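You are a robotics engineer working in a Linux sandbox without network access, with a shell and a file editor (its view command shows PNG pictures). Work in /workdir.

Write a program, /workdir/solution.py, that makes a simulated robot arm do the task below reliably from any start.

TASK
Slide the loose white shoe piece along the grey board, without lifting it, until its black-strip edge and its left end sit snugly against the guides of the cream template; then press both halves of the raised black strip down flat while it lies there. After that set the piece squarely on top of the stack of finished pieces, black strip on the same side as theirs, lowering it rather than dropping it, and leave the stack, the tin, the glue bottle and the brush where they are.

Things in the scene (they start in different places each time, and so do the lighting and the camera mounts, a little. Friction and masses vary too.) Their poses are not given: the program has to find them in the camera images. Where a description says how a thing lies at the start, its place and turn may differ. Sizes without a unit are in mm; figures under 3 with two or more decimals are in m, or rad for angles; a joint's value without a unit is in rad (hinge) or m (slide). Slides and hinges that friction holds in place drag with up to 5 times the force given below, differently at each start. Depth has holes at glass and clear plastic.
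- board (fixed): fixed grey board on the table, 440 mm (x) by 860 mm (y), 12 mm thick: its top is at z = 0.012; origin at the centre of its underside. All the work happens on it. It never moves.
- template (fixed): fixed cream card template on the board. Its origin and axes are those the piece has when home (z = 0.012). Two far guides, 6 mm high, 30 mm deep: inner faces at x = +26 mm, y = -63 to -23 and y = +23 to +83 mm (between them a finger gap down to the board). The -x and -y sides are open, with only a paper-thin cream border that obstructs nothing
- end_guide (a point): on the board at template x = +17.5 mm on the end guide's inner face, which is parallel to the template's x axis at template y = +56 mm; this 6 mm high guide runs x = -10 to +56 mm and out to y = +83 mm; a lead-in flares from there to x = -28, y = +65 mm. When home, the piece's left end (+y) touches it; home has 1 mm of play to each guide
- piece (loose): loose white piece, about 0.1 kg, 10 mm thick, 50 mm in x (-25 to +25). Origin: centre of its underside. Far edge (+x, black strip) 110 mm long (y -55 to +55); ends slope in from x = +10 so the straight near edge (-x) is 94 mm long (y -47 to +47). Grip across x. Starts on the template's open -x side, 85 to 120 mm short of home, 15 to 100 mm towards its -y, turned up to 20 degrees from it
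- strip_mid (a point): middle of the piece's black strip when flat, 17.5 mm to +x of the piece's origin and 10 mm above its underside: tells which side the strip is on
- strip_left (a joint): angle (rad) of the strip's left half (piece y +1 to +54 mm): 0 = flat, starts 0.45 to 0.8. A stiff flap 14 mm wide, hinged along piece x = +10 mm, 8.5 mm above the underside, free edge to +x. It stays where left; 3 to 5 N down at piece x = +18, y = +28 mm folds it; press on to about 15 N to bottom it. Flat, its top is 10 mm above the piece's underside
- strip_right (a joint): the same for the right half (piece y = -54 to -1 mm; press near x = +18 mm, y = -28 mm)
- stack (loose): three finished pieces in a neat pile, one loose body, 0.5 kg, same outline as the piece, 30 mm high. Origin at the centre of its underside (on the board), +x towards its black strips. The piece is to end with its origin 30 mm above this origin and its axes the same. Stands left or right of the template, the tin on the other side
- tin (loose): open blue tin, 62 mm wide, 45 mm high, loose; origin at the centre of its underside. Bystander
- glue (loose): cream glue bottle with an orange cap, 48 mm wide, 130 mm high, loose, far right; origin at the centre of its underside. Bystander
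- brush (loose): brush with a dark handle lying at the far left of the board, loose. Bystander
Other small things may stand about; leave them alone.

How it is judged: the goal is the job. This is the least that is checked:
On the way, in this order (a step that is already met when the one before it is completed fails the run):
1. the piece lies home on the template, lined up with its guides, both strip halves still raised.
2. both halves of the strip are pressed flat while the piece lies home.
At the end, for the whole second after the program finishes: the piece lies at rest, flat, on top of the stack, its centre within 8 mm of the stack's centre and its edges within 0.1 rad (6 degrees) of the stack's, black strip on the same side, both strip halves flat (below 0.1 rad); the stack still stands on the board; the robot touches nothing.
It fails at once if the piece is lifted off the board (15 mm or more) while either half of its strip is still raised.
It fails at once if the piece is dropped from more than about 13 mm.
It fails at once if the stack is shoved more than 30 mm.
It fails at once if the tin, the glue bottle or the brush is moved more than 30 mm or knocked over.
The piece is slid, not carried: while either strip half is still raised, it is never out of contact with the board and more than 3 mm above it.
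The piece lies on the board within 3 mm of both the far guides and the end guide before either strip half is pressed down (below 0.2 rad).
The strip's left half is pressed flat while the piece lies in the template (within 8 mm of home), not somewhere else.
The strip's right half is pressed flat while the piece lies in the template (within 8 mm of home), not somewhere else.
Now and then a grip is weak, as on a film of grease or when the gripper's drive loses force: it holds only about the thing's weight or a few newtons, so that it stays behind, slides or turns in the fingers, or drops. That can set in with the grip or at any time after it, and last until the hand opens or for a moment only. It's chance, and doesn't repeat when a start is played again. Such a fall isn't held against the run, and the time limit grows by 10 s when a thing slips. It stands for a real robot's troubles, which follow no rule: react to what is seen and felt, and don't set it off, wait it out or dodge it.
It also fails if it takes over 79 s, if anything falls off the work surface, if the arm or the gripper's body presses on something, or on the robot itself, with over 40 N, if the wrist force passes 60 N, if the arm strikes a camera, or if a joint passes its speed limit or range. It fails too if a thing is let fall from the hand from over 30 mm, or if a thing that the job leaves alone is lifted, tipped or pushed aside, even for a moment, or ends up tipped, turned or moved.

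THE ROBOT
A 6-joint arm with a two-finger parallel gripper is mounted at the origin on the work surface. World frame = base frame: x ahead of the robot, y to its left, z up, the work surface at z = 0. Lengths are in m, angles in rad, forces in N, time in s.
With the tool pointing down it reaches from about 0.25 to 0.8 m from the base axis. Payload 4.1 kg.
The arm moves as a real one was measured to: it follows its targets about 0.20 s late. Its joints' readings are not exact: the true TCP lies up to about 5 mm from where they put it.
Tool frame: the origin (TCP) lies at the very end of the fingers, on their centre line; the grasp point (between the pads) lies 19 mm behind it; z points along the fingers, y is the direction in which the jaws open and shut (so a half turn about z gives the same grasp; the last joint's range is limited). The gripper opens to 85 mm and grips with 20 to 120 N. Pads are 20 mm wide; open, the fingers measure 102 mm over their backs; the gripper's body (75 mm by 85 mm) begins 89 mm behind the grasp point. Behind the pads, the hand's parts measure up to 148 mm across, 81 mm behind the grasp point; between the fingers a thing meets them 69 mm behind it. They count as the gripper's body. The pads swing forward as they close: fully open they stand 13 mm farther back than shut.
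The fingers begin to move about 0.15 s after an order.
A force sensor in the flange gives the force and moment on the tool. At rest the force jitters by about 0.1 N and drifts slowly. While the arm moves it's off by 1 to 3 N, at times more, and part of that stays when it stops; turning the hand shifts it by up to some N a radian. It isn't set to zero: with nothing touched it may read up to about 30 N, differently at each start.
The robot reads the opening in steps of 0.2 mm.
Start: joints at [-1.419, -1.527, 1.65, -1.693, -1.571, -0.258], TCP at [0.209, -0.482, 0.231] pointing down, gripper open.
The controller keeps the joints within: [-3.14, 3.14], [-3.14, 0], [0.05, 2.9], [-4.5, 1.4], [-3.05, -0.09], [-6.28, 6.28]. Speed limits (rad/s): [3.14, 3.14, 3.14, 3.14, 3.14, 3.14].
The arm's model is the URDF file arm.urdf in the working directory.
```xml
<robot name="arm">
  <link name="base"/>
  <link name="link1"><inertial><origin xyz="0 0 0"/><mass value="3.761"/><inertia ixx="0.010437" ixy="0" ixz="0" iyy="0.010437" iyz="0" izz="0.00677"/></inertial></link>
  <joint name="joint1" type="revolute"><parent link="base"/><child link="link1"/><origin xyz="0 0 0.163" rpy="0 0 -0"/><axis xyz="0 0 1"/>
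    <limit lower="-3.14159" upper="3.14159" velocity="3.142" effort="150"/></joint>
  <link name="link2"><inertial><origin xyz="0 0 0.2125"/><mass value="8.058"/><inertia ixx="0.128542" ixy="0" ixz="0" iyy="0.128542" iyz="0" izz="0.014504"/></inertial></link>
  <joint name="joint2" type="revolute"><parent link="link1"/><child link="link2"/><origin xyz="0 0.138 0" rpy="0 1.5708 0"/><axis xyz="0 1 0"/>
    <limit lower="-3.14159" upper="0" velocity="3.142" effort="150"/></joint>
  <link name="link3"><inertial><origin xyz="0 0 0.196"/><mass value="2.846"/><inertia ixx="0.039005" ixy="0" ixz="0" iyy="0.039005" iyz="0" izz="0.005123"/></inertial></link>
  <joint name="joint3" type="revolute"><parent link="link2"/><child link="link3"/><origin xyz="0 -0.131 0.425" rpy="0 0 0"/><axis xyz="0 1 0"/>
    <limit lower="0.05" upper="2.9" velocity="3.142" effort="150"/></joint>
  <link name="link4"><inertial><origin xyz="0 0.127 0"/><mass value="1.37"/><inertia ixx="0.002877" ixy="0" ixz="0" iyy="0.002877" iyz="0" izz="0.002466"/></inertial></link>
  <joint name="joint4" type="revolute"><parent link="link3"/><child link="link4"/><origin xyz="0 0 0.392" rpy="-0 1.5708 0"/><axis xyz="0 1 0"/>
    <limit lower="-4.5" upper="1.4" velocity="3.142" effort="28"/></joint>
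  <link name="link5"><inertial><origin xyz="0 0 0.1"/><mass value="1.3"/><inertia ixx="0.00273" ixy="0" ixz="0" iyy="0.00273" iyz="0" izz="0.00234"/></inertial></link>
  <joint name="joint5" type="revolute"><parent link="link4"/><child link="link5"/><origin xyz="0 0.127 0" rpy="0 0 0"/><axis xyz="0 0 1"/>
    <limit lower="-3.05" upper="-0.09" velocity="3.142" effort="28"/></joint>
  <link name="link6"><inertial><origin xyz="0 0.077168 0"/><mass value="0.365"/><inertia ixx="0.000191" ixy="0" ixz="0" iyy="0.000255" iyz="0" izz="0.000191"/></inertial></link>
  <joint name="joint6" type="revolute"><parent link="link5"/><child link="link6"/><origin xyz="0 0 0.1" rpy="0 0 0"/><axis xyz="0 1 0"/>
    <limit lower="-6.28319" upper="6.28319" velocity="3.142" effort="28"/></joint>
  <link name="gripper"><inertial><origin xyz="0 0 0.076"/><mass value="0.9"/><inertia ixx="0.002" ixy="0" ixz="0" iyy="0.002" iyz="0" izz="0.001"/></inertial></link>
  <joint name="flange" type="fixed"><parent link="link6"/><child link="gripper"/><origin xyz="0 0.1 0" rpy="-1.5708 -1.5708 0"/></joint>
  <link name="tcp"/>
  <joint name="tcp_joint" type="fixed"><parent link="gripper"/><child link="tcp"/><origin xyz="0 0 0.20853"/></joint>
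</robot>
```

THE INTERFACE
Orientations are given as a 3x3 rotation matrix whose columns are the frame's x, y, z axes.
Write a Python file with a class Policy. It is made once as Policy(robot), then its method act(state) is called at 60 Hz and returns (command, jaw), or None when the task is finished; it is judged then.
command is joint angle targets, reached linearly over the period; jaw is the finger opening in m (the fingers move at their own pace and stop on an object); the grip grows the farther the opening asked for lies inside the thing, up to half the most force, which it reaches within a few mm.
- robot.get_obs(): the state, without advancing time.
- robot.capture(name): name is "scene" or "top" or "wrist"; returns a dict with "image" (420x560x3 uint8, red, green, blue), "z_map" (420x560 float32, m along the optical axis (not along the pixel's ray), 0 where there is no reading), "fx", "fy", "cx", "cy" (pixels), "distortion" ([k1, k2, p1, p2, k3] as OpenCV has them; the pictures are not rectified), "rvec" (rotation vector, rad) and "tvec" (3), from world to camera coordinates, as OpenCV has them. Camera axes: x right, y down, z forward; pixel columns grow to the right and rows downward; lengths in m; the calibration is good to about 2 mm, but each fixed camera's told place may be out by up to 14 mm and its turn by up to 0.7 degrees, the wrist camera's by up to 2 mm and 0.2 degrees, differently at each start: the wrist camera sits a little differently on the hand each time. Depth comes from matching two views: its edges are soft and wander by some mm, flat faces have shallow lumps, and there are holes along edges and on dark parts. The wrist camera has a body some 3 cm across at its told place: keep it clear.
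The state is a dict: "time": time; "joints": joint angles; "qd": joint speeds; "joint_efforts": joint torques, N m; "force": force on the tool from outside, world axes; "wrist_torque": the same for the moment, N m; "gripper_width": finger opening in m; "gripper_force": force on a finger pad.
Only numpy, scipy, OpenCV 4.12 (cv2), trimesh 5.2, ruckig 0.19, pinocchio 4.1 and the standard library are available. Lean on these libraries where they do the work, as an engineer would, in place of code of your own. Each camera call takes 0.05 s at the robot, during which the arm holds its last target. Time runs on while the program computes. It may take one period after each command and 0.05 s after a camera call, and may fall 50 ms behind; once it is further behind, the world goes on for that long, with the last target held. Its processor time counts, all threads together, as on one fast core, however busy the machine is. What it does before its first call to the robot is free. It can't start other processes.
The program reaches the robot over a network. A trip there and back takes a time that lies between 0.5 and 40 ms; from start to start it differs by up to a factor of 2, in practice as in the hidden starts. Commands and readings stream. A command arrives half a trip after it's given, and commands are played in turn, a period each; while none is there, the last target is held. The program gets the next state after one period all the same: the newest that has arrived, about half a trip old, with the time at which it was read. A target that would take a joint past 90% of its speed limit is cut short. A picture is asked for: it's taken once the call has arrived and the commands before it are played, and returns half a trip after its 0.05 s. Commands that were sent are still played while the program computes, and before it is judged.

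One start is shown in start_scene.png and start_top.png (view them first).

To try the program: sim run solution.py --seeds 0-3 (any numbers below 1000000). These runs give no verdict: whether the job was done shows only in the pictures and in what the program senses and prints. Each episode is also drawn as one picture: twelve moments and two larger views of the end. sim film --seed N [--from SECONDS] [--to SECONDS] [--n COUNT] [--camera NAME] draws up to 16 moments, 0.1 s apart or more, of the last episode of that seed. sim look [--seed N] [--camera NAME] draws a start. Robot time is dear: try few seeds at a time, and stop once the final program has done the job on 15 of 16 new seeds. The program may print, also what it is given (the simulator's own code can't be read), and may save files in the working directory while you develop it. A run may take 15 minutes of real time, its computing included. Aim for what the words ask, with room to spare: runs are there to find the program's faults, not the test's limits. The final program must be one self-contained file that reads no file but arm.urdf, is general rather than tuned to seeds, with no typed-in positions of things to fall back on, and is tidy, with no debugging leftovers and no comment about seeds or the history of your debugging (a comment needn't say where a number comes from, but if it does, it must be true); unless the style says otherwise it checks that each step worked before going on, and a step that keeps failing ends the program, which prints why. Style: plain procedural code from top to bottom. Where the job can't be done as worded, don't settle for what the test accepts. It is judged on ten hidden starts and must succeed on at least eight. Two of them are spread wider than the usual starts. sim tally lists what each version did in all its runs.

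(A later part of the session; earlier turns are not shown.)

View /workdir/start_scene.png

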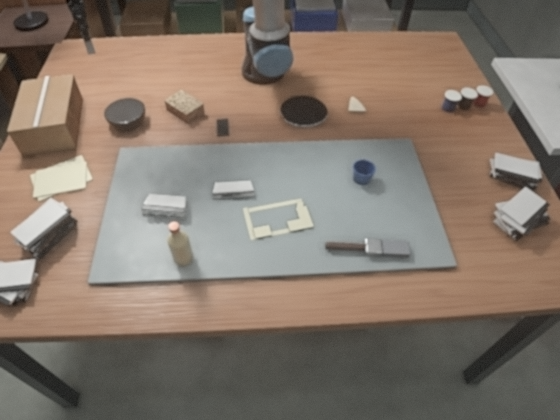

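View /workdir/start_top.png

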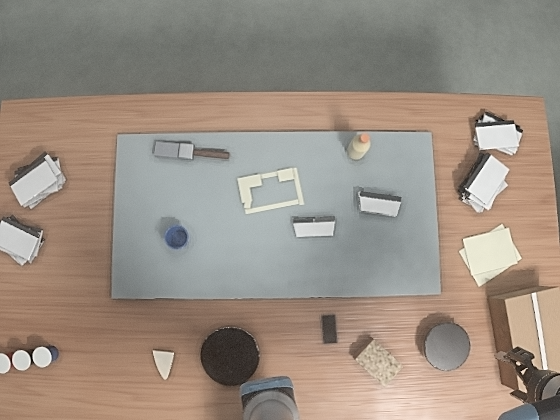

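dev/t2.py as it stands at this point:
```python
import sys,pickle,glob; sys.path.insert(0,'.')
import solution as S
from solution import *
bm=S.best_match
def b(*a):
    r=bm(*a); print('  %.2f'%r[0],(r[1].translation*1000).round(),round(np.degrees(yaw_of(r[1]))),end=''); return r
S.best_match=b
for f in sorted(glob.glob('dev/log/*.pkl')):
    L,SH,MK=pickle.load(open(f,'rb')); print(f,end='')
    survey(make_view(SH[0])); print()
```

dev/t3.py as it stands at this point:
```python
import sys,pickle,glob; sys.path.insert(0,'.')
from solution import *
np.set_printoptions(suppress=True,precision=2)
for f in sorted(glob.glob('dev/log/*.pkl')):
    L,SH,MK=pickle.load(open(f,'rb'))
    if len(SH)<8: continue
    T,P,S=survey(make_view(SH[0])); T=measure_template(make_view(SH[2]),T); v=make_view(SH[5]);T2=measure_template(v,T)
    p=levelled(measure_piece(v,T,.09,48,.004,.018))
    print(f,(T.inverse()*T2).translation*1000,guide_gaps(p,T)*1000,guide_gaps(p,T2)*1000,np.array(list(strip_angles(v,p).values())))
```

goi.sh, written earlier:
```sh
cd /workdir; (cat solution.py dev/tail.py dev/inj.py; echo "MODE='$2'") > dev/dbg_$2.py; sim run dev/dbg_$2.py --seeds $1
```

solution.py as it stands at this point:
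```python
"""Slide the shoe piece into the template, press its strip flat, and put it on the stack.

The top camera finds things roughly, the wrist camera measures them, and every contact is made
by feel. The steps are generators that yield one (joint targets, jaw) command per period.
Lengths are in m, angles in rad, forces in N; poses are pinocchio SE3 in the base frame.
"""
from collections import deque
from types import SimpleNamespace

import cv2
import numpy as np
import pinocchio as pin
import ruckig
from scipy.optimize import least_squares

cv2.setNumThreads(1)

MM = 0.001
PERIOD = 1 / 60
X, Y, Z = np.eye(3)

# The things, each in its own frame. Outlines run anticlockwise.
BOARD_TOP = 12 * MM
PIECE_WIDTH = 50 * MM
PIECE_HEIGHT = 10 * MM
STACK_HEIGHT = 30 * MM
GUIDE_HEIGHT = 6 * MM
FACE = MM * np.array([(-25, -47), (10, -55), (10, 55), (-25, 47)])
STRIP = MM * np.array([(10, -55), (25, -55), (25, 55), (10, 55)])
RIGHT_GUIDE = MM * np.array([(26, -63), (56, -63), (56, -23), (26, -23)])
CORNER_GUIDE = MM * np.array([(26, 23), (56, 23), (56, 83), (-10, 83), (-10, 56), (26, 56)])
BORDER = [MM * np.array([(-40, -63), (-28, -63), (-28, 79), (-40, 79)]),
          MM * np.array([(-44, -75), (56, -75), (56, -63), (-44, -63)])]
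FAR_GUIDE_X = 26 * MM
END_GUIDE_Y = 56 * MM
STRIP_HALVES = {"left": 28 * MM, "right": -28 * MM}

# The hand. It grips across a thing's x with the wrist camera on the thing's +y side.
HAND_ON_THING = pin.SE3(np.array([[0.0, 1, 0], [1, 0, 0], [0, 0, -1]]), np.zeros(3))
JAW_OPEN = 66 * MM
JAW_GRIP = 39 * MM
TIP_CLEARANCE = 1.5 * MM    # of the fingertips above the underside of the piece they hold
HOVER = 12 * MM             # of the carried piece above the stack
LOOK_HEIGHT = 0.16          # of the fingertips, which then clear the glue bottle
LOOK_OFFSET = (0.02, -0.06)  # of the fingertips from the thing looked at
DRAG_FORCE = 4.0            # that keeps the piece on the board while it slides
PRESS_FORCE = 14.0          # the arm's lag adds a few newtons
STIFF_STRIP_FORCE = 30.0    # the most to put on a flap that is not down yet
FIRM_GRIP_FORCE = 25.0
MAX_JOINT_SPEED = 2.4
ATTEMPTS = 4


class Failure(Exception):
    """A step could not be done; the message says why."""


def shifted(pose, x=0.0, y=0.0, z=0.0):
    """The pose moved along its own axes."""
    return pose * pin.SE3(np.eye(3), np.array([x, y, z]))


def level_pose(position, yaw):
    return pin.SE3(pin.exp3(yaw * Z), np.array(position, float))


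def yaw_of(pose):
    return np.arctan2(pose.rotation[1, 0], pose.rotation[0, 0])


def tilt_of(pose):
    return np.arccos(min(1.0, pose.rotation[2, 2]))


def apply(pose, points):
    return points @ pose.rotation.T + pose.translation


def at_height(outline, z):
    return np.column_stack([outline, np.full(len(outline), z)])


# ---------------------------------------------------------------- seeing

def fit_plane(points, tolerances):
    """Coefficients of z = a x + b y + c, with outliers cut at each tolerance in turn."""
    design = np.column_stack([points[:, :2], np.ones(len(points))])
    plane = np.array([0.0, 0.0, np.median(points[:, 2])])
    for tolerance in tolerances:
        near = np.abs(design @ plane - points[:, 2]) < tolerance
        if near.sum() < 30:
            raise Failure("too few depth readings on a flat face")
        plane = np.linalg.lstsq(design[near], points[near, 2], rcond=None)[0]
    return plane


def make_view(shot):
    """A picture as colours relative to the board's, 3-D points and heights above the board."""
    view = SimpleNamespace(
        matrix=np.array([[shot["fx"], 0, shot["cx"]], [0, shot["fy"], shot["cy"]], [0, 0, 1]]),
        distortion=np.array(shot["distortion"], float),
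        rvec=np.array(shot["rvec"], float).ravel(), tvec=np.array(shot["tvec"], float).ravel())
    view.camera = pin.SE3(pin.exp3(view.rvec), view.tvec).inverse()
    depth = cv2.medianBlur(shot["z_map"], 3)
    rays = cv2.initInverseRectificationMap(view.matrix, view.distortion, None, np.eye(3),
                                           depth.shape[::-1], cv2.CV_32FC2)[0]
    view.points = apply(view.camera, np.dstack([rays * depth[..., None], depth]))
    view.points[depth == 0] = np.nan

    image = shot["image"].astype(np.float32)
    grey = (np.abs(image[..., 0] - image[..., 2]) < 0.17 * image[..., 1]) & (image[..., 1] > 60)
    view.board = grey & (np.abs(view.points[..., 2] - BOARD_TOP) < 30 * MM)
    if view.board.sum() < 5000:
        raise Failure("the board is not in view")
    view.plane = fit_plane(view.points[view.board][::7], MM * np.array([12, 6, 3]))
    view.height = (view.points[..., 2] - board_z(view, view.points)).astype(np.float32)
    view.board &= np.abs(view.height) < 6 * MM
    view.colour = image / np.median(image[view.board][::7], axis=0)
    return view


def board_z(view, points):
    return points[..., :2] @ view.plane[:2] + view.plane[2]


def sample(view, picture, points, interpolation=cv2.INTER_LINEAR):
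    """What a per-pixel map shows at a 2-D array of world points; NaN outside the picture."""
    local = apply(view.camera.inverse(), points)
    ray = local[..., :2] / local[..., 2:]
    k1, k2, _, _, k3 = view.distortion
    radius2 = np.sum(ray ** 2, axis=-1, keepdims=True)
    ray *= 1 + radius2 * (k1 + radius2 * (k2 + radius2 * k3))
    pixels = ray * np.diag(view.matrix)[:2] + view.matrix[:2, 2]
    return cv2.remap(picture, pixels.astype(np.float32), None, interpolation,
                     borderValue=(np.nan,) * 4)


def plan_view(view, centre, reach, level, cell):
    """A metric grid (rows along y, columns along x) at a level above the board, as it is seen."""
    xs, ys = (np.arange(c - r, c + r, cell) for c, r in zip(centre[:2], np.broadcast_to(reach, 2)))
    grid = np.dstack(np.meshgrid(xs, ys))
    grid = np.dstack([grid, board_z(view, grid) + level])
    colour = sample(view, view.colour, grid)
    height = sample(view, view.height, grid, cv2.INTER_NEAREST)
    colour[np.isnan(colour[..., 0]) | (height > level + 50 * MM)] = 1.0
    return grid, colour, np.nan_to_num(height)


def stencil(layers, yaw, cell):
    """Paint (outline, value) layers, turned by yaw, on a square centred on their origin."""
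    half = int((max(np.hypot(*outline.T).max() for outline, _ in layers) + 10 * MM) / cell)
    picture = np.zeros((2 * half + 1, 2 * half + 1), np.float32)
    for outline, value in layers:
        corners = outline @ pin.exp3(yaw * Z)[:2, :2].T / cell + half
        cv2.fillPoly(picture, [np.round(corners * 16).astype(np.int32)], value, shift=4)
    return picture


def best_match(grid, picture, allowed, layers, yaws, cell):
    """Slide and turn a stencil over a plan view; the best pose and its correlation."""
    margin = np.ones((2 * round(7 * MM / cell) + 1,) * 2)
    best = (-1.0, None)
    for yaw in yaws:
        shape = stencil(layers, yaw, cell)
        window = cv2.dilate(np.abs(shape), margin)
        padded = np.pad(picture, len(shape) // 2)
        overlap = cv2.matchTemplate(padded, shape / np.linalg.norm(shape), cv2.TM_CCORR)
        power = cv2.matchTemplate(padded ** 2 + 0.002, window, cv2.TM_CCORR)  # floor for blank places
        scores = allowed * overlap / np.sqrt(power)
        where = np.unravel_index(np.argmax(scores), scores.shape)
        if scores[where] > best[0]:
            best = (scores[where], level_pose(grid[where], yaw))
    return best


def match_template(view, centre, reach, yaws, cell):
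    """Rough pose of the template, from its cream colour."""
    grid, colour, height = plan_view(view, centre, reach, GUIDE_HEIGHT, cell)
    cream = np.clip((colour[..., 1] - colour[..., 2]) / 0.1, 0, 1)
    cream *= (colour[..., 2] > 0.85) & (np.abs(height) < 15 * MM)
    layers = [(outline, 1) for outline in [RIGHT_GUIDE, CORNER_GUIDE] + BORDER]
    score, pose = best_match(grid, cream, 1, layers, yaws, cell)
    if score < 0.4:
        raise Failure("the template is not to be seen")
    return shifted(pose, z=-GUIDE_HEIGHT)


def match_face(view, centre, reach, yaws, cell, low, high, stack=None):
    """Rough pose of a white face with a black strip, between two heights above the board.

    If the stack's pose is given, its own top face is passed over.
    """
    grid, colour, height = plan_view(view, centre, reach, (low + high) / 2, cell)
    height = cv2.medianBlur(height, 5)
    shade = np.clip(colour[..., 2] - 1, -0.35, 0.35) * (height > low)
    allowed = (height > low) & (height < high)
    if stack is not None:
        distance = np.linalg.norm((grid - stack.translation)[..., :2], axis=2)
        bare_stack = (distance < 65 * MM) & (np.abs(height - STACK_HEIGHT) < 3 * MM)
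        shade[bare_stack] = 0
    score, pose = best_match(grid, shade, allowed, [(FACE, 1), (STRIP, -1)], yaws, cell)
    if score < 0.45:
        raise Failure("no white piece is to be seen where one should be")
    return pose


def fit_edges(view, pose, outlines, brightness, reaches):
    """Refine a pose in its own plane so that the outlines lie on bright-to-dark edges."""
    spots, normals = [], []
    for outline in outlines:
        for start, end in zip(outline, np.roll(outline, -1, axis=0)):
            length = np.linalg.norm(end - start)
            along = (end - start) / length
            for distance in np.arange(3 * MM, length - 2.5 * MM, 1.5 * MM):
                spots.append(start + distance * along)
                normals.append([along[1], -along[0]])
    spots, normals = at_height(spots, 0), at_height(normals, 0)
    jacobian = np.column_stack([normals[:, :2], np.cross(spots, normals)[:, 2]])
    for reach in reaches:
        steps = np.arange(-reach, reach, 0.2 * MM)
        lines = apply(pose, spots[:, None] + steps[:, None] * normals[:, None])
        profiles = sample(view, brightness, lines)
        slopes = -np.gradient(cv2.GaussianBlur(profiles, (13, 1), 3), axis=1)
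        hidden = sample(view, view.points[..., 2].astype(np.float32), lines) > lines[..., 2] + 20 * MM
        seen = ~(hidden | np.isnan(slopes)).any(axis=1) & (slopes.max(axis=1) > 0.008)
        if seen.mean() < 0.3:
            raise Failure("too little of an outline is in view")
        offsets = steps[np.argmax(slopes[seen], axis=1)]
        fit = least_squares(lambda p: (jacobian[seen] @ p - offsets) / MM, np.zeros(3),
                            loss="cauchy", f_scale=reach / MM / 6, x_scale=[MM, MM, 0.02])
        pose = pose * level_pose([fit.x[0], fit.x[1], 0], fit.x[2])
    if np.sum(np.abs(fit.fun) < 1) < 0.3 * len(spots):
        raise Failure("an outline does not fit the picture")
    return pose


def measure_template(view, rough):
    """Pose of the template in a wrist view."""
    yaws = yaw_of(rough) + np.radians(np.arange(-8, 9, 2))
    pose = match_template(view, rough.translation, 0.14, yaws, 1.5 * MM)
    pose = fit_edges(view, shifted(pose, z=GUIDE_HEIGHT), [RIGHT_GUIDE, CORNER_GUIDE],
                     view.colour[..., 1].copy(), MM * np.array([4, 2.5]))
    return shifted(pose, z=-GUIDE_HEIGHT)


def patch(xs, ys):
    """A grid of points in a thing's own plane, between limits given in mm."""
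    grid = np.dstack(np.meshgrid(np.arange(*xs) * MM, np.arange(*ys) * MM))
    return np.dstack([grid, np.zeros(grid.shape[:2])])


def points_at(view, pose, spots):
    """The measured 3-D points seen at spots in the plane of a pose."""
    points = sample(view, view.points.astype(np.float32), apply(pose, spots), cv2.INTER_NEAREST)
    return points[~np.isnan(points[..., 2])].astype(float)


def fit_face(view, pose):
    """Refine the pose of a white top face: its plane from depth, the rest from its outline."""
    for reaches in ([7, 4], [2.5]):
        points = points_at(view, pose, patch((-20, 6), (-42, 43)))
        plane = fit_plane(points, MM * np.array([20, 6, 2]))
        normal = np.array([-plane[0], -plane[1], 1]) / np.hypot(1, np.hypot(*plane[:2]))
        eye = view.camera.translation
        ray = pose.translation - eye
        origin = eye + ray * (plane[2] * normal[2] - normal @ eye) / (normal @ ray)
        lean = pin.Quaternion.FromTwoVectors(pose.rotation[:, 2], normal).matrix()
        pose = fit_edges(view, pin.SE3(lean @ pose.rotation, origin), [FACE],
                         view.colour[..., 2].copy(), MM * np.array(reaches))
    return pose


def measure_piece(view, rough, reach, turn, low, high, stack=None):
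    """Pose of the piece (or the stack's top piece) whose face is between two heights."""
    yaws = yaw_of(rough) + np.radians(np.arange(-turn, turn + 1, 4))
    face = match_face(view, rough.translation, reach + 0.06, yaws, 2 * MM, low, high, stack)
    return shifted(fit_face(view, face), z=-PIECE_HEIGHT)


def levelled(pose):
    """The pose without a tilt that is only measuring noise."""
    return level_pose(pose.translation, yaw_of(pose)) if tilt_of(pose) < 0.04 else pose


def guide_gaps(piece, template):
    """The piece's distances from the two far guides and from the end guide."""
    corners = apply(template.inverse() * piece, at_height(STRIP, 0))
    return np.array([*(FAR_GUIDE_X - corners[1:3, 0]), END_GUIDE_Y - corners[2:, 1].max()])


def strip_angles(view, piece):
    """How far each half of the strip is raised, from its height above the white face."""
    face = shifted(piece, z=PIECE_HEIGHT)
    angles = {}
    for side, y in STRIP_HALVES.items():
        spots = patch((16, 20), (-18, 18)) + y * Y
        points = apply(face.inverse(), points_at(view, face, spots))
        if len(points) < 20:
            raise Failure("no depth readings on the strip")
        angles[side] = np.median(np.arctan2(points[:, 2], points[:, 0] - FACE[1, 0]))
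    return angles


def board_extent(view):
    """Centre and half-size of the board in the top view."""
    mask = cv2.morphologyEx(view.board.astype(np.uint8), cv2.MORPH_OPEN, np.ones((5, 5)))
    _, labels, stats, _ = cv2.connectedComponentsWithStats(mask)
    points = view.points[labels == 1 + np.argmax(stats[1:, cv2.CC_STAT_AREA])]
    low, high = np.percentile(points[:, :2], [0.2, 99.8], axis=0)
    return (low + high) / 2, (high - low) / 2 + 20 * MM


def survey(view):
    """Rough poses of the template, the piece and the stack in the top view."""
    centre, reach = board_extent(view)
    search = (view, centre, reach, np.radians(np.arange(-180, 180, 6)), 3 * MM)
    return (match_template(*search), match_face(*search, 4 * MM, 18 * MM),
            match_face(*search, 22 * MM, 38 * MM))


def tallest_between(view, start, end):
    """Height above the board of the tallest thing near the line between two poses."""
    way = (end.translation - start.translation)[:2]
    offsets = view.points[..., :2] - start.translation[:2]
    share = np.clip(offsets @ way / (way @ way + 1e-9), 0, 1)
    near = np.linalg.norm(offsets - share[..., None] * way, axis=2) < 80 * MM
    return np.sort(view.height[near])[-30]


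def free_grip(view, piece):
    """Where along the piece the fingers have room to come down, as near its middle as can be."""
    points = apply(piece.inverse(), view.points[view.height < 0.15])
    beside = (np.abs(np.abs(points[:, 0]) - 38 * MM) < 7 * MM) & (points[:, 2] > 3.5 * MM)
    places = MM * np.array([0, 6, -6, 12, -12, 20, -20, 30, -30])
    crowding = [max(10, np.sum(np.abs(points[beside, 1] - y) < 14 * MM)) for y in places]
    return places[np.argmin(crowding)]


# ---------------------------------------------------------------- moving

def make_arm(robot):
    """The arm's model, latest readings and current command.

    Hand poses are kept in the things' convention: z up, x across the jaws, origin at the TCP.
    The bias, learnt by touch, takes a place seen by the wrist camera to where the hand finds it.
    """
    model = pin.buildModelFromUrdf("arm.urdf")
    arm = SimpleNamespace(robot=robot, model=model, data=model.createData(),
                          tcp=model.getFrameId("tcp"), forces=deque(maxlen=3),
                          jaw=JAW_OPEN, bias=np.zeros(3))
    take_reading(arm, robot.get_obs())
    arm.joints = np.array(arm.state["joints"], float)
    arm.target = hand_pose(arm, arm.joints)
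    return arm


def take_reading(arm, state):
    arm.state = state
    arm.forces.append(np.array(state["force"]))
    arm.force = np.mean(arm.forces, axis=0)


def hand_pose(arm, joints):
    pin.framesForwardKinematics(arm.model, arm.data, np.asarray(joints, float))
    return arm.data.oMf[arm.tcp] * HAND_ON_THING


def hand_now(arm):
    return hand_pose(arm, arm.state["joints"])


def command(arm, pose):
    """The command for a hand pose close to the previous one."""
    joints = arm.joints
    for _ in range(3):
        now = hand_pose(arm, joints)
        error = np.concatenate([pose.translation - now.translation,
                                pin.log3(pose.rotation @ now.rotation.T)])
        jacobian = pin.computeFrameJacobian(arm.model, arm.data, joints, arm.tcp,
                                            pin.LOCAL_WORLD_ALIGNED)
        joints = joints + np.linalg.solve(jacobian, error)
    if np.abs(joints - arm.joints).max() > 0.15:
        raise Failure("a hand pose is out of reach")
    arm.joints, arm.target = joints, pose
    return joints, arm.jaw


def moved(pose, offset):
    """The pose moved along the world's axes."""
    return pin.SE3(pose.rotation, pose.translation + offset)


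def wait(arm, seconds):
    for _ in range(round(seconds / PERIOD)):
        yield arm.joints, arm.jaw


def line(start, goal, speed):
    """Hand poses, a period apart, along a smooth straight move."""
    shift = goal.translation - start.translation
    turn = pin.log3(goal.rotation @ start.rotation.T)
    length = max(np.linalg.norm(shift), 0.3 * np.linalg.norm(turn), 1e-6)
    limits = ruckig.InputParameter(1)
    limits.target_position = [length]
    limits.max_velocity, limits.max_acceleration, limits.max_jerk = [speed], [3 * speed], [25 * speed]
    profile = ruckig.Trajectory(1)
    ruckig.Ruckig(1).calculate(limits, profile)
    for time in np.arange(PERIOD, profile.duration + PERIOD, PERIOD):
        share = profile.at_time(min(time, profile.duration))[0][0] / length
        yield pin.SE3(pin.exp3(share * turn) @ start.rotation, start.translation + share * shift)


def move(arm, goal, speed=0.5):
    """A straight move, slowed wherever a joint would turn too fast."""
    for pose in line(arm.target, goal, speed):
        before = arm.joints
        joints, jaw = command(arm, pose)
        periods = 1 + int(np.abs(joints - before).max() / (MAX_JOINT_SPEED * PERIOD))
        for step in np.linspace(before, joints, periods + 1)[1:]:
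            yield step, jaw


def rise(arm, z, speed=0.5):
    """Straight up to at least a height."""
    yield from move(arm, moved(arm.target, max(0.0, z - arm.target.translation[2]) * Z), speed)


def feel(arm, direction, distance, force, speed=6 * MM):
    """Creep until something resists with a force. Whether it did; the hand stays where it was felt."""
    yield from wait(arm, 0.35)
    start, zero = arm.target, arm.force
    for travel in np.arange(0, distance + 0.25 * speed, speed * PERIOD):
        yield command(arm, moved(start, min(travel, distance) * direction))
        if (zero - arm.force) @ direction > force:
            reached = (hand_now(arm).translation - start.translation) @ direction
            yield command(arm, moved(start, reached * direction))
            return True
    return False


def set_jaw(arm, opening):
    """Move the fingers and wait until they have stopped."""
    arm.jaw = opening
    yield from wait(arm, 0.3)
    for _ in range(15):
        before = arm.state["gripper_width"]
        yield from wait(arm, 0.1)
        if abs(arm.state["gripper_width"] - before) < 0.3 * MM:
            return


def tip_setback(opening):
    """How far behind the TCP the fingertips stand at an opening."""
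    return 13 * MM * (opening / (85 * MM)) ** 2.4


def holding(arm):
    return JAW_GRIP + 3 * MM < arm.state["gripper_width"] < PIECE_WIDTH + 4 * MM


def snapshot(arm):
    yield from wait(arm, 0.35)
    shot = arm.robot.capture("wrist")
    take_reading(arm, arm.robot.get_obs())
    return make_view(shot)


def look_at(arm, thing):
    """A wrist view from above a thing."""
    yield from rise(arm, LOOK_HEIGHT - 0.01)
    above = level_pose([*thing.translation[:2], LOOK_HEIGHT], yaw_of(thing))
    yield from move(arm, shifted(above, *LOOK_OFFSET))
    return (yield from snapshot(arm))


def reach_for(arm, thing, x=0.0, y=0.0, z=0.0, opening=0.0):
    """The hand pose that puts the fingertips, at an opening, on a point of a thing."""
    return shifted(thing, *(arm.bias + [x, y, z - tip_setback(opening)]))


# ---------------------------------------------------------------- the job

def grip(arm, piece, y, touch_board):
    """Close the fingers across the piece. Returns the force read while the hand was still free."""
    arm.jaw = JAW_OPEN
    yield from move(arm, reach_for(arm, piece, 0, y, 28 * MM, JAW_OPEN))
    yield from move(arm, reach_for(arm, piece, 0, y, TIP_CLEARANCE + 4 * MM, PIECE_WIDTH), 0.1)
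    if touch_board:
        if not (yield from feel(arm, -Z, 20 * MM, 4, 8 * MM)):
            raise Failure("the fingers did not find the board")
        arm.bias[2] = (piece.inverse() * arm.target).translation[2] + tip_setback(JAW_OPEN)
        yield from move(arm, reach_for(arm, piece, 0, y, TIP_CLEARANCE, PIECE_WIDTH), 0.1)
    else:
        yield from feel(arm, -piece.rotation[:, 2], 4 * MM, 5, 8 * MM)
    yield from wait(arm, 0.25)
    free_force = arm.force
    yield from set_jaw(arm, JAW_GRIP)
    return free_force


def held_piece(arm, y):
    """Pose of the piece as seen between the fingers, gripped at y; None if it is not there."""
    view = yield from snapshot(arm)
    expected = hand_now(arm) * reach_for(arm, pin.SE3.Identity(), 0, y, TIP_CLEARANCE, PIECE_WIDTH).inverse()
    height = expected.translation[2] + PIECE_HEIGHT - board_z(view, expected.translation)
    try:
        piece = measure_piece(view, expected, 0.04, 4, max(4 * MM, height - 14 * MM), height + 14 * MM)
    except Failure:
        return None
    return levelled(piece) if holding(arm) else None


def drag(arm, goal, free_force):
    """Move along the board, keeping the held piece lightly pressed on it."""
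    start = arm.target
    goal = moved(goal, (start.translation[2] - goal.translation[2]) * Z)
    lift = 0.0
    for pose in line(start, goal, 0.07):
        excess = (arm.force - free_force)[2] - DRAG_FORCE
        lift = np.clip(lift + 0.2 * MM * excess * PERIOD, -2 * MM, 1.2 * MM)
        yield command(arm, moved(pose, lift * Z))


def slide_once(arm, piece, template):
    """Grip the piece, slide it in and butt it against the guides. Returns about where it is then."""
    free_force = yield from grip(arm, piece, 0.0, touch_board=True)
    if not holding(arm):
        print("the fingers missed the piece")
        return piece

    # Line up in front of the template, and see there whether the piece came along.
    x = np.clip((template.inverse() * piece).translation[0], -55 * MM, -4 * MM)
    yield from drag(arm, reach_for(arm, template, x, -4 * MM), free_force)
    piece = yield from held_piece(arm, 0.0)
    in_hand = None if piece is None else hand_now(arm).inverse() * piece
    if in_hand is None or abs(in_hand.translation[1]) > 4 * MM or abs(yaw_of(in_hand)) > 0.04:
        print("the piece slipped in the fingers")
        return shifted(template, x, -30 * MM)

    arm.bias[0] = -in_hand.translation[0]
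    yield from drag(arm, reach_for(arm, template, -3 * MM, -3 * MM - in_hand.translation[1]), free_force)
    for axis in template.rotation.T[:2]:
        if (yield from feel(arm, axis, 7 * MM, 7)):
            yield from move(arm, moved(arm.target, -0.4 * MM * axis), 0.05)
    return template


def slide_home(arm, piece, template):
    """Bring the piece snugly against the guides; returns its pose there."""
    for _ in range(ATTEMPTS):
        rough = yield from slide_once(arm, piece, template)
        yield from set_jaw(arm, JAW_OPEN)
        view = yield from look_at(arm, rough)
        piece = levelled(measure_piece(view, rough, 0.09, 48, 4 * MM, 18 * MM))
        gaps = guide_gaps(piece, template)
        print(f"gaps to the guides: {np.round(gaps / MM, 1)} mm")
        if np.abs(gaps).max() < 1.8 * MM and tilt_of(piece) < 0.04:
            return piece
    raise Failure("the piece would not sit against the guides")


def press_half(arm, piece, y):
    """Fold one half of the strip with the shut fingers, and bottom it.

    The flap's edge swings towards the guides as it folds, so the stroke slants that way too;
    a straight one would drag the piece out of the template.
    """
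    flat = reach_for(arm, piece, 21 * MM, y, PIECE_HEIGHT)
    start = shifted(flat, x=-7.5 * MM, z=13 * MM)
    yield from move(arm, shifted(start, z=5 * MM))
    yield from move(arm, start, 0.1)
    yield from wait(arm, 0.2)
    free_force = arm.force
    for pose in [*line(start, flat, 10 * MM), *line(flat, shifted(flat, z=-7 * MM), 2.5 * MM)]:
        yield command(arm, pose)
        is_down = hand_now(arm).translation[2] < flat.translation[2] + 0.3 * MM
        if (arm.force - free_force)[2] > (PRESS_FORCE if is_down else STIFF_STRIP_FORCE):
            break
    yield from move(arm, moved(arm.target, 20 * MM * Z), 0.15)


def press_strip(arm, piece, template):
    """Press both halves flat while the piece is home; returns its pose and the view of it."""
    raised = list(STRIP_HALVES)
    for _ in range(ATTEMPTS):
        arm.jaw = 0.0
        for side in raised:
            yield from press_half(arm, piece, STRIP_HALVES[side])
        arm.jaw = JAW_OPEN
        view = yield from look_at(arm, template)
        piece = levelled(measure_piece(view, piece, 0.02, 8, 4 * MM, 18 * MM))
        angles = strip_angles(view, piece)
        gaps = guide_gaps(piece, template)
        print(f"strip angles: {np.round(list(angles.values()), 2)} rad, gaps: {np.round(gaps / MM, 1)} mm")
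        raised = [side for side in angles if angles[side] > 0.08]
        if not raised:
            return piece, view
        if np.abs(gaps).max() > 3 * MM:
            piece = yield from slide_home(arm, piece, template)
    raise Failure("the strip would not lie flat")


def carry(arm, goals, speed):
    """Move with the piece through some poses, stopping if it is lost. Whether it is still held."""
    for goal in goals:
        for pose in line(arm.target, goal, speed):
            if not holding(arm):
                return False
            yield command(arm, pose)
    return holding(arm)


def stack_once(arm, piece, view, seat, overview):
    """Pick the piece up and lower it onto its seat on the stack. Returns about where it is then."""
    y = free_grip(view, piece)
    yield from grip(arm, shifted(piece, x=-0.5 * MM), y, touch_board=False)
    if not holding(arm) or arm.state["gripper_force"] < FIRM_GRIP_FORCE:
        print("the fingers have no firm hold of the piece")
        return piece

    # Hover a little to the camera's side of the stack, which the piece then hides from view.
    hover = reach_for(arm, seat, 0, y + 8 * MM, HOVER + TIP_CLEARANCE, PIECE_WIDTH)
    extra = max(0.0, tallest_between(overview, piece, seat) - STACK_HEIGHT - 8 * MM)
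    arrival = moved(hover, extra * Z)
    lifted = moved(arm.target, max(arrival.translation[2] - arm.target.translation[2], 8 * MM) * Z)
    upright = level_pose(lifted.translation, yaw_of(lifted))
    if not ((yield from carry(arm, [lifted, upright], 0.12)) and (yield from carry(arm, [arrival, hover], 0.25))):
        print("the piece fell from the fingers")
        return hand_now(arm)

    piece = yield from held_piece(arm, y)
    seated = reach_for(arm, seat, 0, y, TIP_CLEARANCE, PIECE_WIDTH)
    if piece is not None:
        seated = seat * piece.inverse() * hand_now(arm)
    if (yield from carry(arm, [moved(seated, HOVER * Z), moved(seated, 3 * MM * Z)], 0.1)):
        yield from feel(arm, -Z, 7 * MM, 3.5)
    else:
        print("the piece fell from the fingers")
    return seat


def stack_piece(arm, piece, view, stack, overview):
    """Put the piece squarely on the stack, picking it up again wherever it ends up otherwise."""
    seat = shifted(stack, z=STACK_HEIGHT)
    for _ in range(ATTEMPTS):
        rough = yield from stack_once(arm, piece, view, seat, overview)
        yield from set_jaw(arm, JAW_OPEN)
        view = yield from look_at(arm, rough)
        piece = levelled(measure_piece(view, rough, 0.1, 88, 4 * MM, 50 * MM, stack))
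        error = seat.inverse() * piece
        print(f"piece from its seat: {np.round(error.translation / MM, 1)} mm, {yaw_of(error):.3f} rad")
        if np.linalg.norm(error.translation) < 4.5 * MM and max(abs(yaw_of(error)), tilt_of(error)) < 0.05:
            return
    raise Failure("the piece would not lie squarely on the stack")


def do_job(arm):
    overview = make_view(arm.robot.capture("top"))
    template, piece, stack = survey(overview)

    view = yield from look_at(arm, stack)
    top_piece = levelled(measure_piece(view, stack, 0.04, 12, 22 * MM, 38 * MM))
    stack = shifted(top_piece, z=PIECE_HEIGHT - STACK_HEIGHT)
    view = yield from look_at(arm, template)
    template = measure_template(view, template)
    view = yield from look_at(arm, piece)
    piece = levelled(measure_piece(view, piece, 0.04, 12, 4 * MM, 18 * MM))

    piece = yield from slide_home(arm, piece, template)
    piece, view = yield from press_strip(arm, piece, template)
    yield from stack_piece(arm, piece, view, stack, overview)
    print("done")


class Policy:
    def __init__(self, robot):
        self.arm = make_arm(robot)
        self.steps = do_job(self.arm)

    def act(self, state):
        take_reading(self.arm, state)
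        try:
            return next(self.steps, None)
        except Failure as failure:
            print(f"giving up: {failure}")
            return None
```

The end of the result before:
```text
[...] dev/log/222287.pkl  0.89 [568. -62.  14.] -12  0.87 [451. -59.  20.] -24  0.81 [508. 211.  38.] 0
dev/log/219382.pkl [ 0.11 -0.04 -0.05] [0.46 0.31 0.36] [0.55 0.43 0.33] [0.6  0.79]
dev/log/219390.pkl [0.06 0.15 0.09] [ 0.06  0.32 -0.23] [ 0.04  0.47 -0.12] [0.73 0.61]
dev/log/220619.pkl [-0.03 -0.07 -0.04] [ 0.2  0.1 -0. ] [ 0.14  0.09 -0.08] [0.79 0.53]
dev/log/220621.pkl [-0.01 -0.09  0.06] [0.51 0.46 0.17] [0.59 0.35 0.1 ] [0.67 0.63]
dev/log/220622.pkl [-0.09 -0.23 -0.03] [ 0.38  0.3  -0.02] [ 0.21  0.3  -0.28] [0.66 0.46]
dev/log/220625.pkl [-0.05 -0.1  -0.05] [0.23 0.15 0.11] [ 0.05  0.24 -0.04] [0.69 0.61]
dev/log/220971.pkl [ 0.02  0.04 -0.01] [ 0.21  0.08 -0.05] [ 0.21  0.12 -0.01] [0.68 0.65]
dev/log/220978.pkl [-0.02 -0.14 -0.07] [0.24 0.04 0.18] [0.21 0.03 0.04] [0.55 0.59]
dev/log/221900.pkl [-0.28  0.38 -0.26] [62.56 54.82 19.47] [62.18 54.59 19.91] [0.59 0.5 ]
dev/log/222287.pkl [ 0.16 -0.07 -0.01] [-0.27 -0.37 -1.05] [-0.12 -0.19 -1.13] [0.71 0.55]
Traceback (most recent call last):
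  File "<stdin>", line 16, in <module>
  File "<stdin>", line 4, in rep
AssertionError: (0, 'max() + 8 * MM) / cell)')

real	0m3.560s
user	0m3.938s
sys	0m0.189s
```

```bash
cd /workdir; python3 - <<'E'
s=open('solution.py').read()
def rep(a,b):
    global s
    assert s.count(a)==1,(s.count(a),a); s=s.replace(a,b)
i=s.index("    shapes = [stencil"); j=s.index("        where = np.unravel")
s=s[:i]+'''    margin = np.ones((2 * round(7 * MM / cell) + 1,) * 2)
    best = (-1.0, None)
    for yaw in yaws:
        shape = stencil(layers, yaw, cell)
        window = cv2.dilate(np.abs(shape), margin)
        padded = np.pad(picture, len(shape) // 2)
        overlap = cv2.matchTemplate(padded, shape / np.linalg.norm(shape), cv2.TM_CCORR)
        power = cv2.matchTemplate(padded ** 2 + 0.002, window, cv2.TM_CCORR)  # floor for blank places
        scores = allowed * overlap / np.sqrt(power)
'''+s[j:]
rep("layers) + 8 * MM)","layers) + 10 * MM)")
i=s.index("    shade = np.clip(colour"); j=s.index("    score, pose = best_match(grid, shade")
s=s[:i]+'''    height = cv2.medianBlur(height, 5)
    shade = np.clip(colour[..., 2] - 1, -0.35, 0.35) * (height > low)
    allowed = (height > low) & (height < high)
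    if stack is not None:
        distance = np.linalg.norm((grid - stack.translation)[..., :2], axis=2)
        bare_stack = (distance < 65 * MM) & (np.abs(height - STACK_HEIGHT) < 3 * MM)
        shade[bare_stack] = 0
'''+s[j:]
open('solution.py','w').write(s)
E
time python3 dev/t2.py
cat > dev/t4.py <<'E'
import sys,pickle,glob; sys.path.insert(0,'.')
from solution import *
out=[]
for f in ['222287','220978']:
    L,SH,MK=pickle.load(open(f'dev/log/{f}.pkl','rb'))
    T,P,S=survey(make_view(SH[0])); T=measure_template(make_view(SH[2]),T); v=make_view(SH[5])
    p=levelled(measure_piece(v,T,.09,48,.004,.018))
    for pose,ols in ((shifted(T,z=.006),[RIGHT_GUIDE,CORNER_GUIDE]),(shifted(p,z=.01),[FACE])):
        g=patch((-40*4,60*4),(-80*4,90*4))/4
        im=np.clip(sample(v,v.colour,apply(pose,g))*150,0,255).astype(np.uint8)[...,::-1].copy()
        for ol in ols: cv2.polylines(im,[np.round((ol/MM+[40,80])*4).astype(np.int32)],True,(0,0,255))
        out.append(im)
cv2.imwrite('dev/a.png',np.hstack(out))
E
python3 dev/t4.py
```

View /workdir/dev/a.png

```text
dev/log/219382.pkl  0.92 [635. -60.  27.] -12  0.85 [545. -63.  32.] 0  0.80 [ 629. -225.   51.] -12
dev/log/219390.pkl  0.92 [547. 114.  15.] 12  0.90 [454.  30.  19.] 6  0.83 [502. 282.  41.] 0
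dev/log/220619.pkl  0.92 [589.  14.  13.] -6  0.88 [466. -40.  18.] -24  0.79 [ 481. -217.   37.] -6
dev/log/220621.pkl  0.88 [605. 149.   4.] -12  0.67 [497. 101.   9.] -24  0.84 [575. 368.  29.] 0
dev/log/220622.pkl  0.89 [603.   7.  22.] 0  0.76 [519. -29.  27.] -12  0.83 [ 450. -284.   48.] 12
dev/log/220625.pkl  0.91 [584.  74.  25.] 0  0.84 [473.   5.  30.] -12  0.85 [ 431. -235.   51.] 0
dev/log/220971.pkl  0.91 [596. -56.  16.] -6  0.82 [488. -68.  20.] 6  0.85 [572. 217.  40.] -6
dev/log/220978.pkl  0.92 [575. -28.  26.] 6  0.62 [ 494. -100.   31.] 0  0.80 [ 527. -244.   50.] -6
dev/log/221359.pkl  0.92 [704.  29.  19.] 6  0.85 [611.  -1.  24.] 24  0.86 [ 446. -259.   42.] -12
dev/log/221900.pkl  0.90 [608. 115.  14.] -6  0.89 [497.  43.  18.] 6  0.85 [440. 235.  39.] -6
dev/log/222287.pkl  0.91 [568. -62.  14.] -12  0.88 [451. -59.  20.] -24  0.81 [508. 211.  38.] 0

real	0m4.356s
user	0m4.798s
sys	0m0.152s
```

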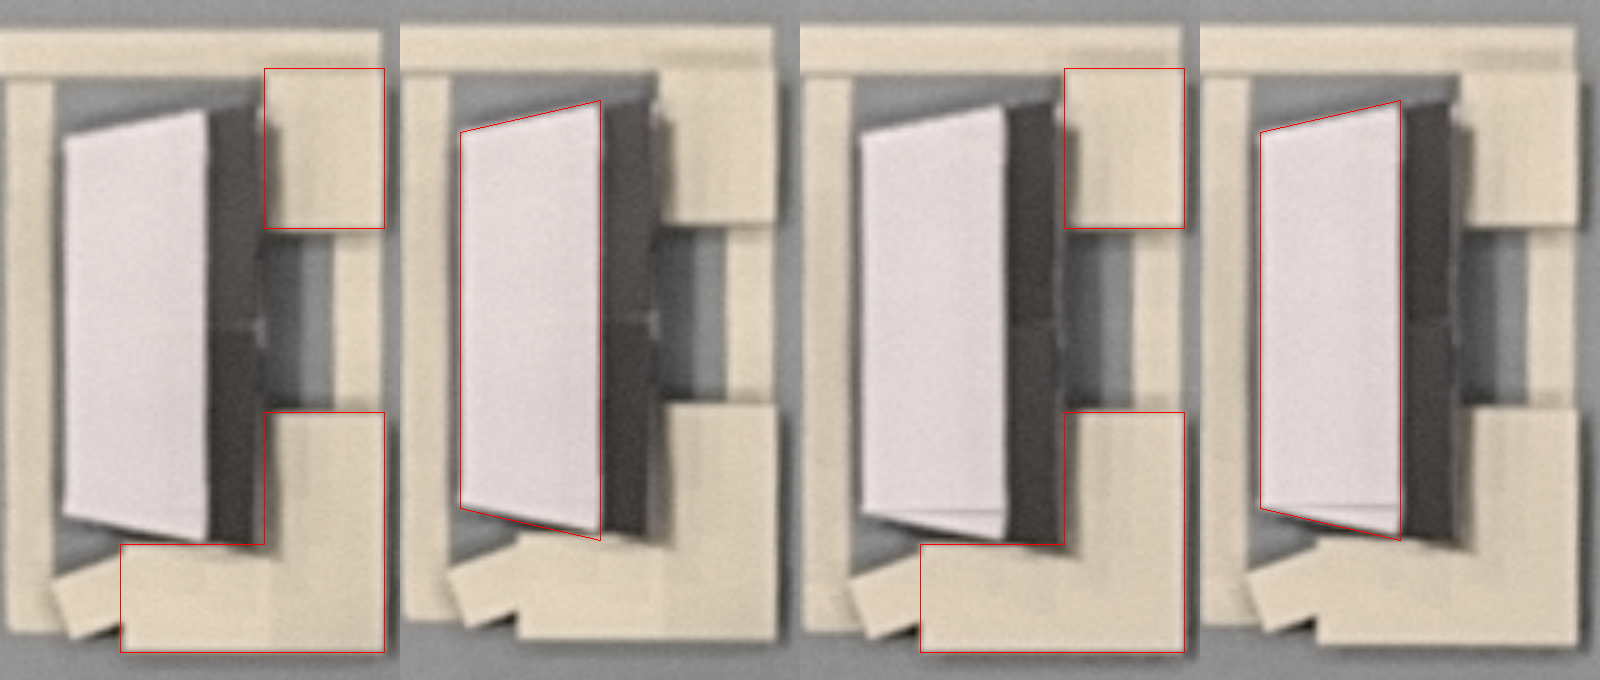

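```bash
cd /workdir; sed -i 's/^FACE = .*/FACE = MM * np.array([(-25, -47), (10, -54), (10, 54), (-25, 47)])/' solution.py; python3 dev/t3.py; cat > dev/t5.py <<'E'
import sys,pickle,glob; sys.path.insert(0,'.')
from solution import *
out=[]
for f in ['220621','220978','220622','219390']:
    L,SH,MK=pickle.load(open(f'dev/log/{f}.pkl','rb'))
    v=make_view(SH[0]);T,P,S=survey(v)
    g,c,h=plan_view(v,P.translation,.12,.011,.003); h=cv2.medianBlur(h,5)
    out.append(np.vstack([np.clip(c[...,2]*150,0,255),np.clip(h/.02*255,0,255),np.clip(c[...,2]-1,-.35,.35)*(h>.004)*360+128]).astype(np.uint8)[:240,:80])
cv2.imwrite('dev/a.png',cv2.resize(np.hstack(out),None,fx=4,fy=4,interpolation=0))
E
python3 dev/t5.py
```

View /workdir/dev/a.png

```text
dev/log/219382.pkl [ 0.11 -0.04 -0.05] [0.48 0.33 0.39] [0.57 0.45 0.35] [0.6  0.79]
dev/log/219390.pkl [0.06 0.15 0.09] [0.07 0.32 0.01] [0.06 0.47 0.12] [0.73 0.62]
dev/log/220619.pkl [-0.03 -0.07 -0.04] [0.25 0.1  0.1 ] [0.19 0.1  0.02] [0.79 0.53]
dev/log/220621.pkl [-0.01 -0.09  0.06] [0.54 0.47 0.25] [0.63 0.36 0.18] [0.67 0.63]
dev/log/220622.pkl [-0.09 -0.23 -0.03] [0.41 0.29 0.21] [ 0.23  0.29 -0.04] [0.66 0.46]
dev/log/220625.pkl [-0.05 -0.1  -0.05] [0.29 0.16 0.19] [0.12 0.25 0.05] [0.69 0.61]
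dev/log/220971.pkl [ 0.02  0.04 -0.01] [ 0.29  0.09 -0.04] [0.29 0.13 0.  ] [0.68 0.65]
dev/log/220978.pkl [-0.02 -0.14 -0.07] [0.27 0.05 0.18] [0.24 0.04 0.04] [0.55 0.59]
dev/log/221900.pkl [-0.28  0.38 -0.26] [62.6  54.84 19.59] [62.22 54.6  20.03] [0.59 0.5 ]
dev/log/222287.pkl [ 0.16 -0.07 -0.01] [-0.27 -0.4  -0.53] [-0.13 -0.21 -0.61] [0.71 0.55]
```

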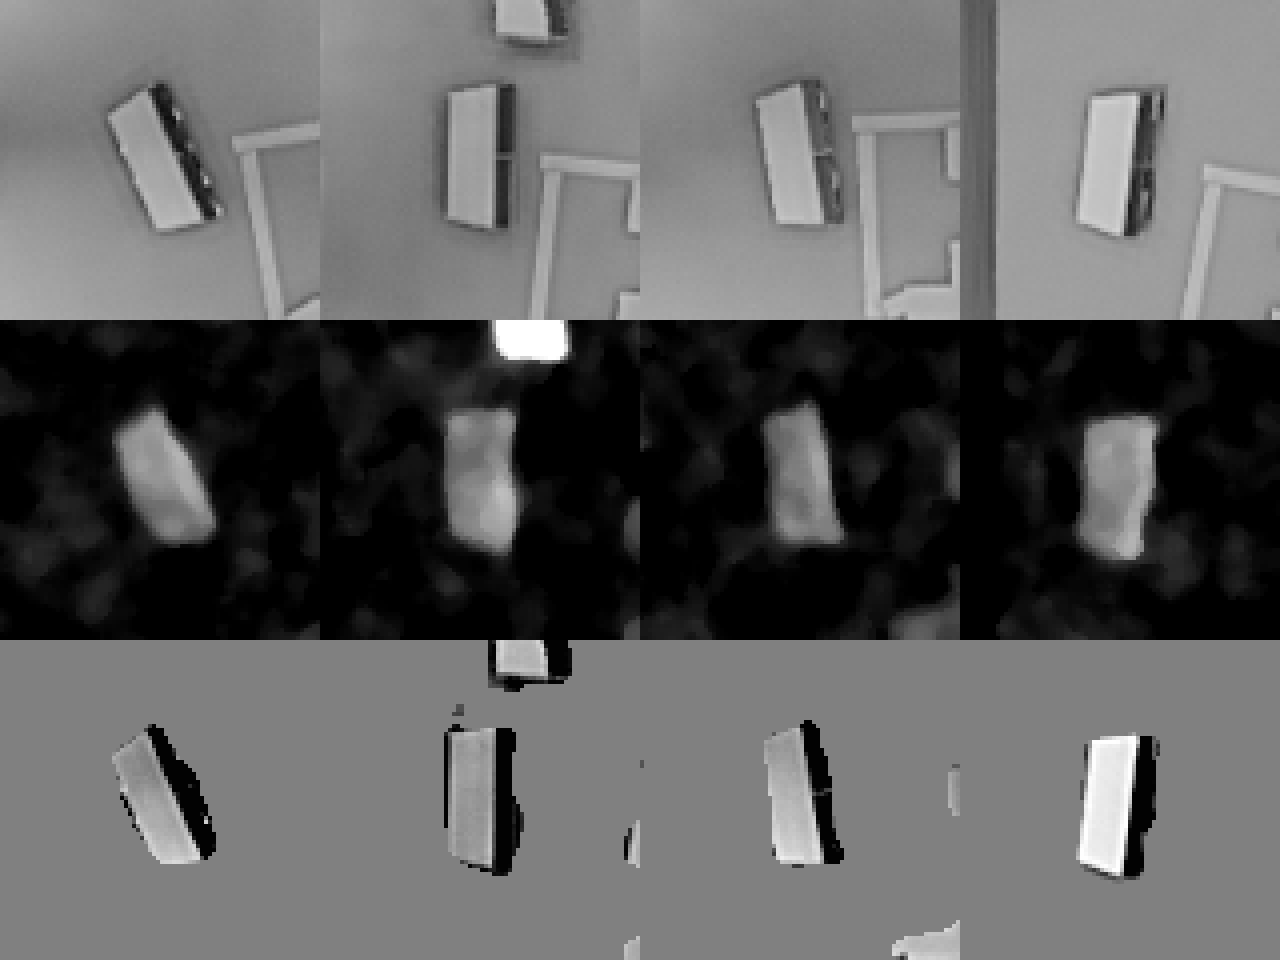

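```bash
cd /workdir; python3 - <<'E'
s=open('solution.py').read()
def rep(a,b):
    global s
    assert s.count(a)==1,(s.count(a),a); s=s.replace(a,b)
rep('''    view.colour = image / np.median(image[view.board][::7], axis=0)
''','''    colour = image / np.median(image[view.board][::7], axis=0)
    weight = view.board.astype(np.float32)
    light = (cv2.blur(colour[..., 2] * weight, (51, 51)) + 0.02) / (cv2.blur(weight, (51, 51)) + 0.02)
    view.colour = colour / cv2.blur(light, (21, 21))[..., None]
''')
rep("A picture as colours relative to the board's, 3-D points and heights above the board.","A picture as 3-D points, heights above the board, and colours relative to the board nearby.")
open('solution.py','w').write(s)
E
python3 dev/t2.py; python3 dev/t3.py;  sh dev/goi.sh 9 lean;  sh dev/goi.sh 12 lean
```

```text
dev/log/219382.pkl  0.92 [635. -60.  27.] -12  0.86 [545. -63.  32.] 0  0.83 [ 629. -225.   51.] -12
dev/log/219390.pkl  0.91 [547. 114.  15.] 12  0.89 [454.  30.  19.] 6  0.83 [502. 282.  41.] 0
dev/log/220619.pkl  0.92 [589.  14.  13.] -6  0.89 [466. -40.  18.] -24  0.81 [ 481. -217.   37.] -6
dev/log/220621.pkl  0.90 [605. 149.   4.] -12  0.85 [497.  98.   9.] -24  0.84 [575. 368.  29.] 0
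dev/log/220622.pkl  0.91 [603.   7.  22.] 0  0.83 [519. -35.  27.] -6  0.86 [ 450. -284.   48.] 12
dev/log/220625.pkl  0.91 [584.  74.  25.] 0  0.85 [473.   5.  30.] -12  0.87 [ 431. -235.   51.] 0
dev/log/220971.pkl  0.91 [596. -56.  16.] -6  0.84 [488. -68.  20.] 6  0.86 [572. 217.  40.] -6
dev/log/220978.pkl  0.93 [575. -28.  26.] 6  0.86 [ 497. -103.   31.] 0  0.84 [ 527. -244.   50.] -6
dev/log/221359.pkl  0.92 [704.  29.  19.] 6  0.85 [611.  -1.  24.] 24  0.88 [ 446. -259.   42.] -12
dev/log/221900.pkl  0.90 [608. 115.  14.] -6  0.89 [497.  43.  18.] 6  0.85 [440. 232.  39.] -6
dev/log/222287.pkl  0.90 [568. -62.  14.] -12  0.89 [451. -59.  20.] -24  0.85 [508. 211.  38.] 0
dev/log/219382.pkl [ 0.11 -0.05 -0.05] [0.48 0.32 0.37] [0.58 0.44 0.33] [0.6  0.79]
dev/log/219390.pkl [0.07 0.15 0.1 ] [0.08 0.31 0.02] [0.06 0.47 0.13] [0.73 0.62]
dev/log/220619.pkl [-0.03 -0.08 -0.03] [0.23 0.13 0.1 ] [0.19 0.11 0.02] [0.79 0.52]
dev/log/220621.pkl [-0.02 -0.08  0.06] [0.54 0.48 0.25] [0.62 0.36 0.18] [0.67 0.63]
dev/log/220622.pkl [-0.1  -0.24 -0.03] [0.41 0.29 0.21] [ 0.23  0.27 -0.05] [0.66 0.46]
dev/log/220625.pkl [-0.02 -0.11 -0.05] [0.29 0.17 0.19] [0.16 0.26 0.05] [0.69 0.61]
dev/log/220971.pkl [ 0.02  0.05 -0.01] [ 0.3   0.09 -0.01] [0.29 0.14 0.03] [0.68 0.65]
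dev/log/220978.pkl [-0.02 -0.13 -0.07] [0.27 0.05 0.18] [0.23 0.06 0.04] [0.55 0.59]
dev/log/221900.pkl [-0.28  0.38 -0.26] [62.6  54.83 19.58] [62.23 54.6  20.01] [0.59 0.5 ]
dev/log/222287.pkl [ 0.15 -0.07 -0.01] [-0.26 -0.4  -0.53] [-0.14 -0.22 -0.61] [0.71 0.55]
seed 9: ran (47.6 s, 1.0 s of it while the program computed)
  peaks (forces smoothed over 0.04 s; joint_speed as a share of its limit): {'wrist_N': 19.24, 'joint_speed': 0.65}
  printed:
    18.9 gaps to the guides: [0.3 0.3 0.4] mm
    30.7 strip angles: [ 0.02 -0.07] rad, gaps: [-0.3 -0.2  0.5] mm
    36.5 inject
    36.8 the piece fell from the fingers
    38.9 piece from its seat: [36.3 45.2 12.7] mm, -0.124 rad
    43.2 the fingers have no firm hold of the piece
    46.1 giving up: an outline does not fit the picture
    46.1 dev/log/224231.pkl bias [-0.5  0.   0.3]
seed 9 drawn, picture: /workdir/pics/film_14_9.png
1 run
seed 12: ran (50.58 s, 1.12 s of it while the program computed)
  peaks (forces smoothed over 0.04 s; joint_speed as a share of its limit): {'wrist_N': 25.01, 'joint_speed': 0.39}
  printed:
    19.2 gaps to the guides: [ 0.1  0.1 -0.2] mm
    30.9 strip angles: [ 0.02 -0.08] rad, gaps: [-0.3 -0.4 -0.1] mm
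    36.4 inject
    36.7 the piece fell from the fingers
    39.0 piece from its seat: [ -12.7 -125.6  -30. ] mm, 0.042 rad
    49.1 piece from its seat: [-0.2  0.7  0. ] mm, 0.003 rad
    49.1 done
    49.1 dev/log/224719.pkl bias [ 0.5  0.  -1.4]
seed 12 drawn, picture: /workdir/pics/film_15_12.png
1 run
```

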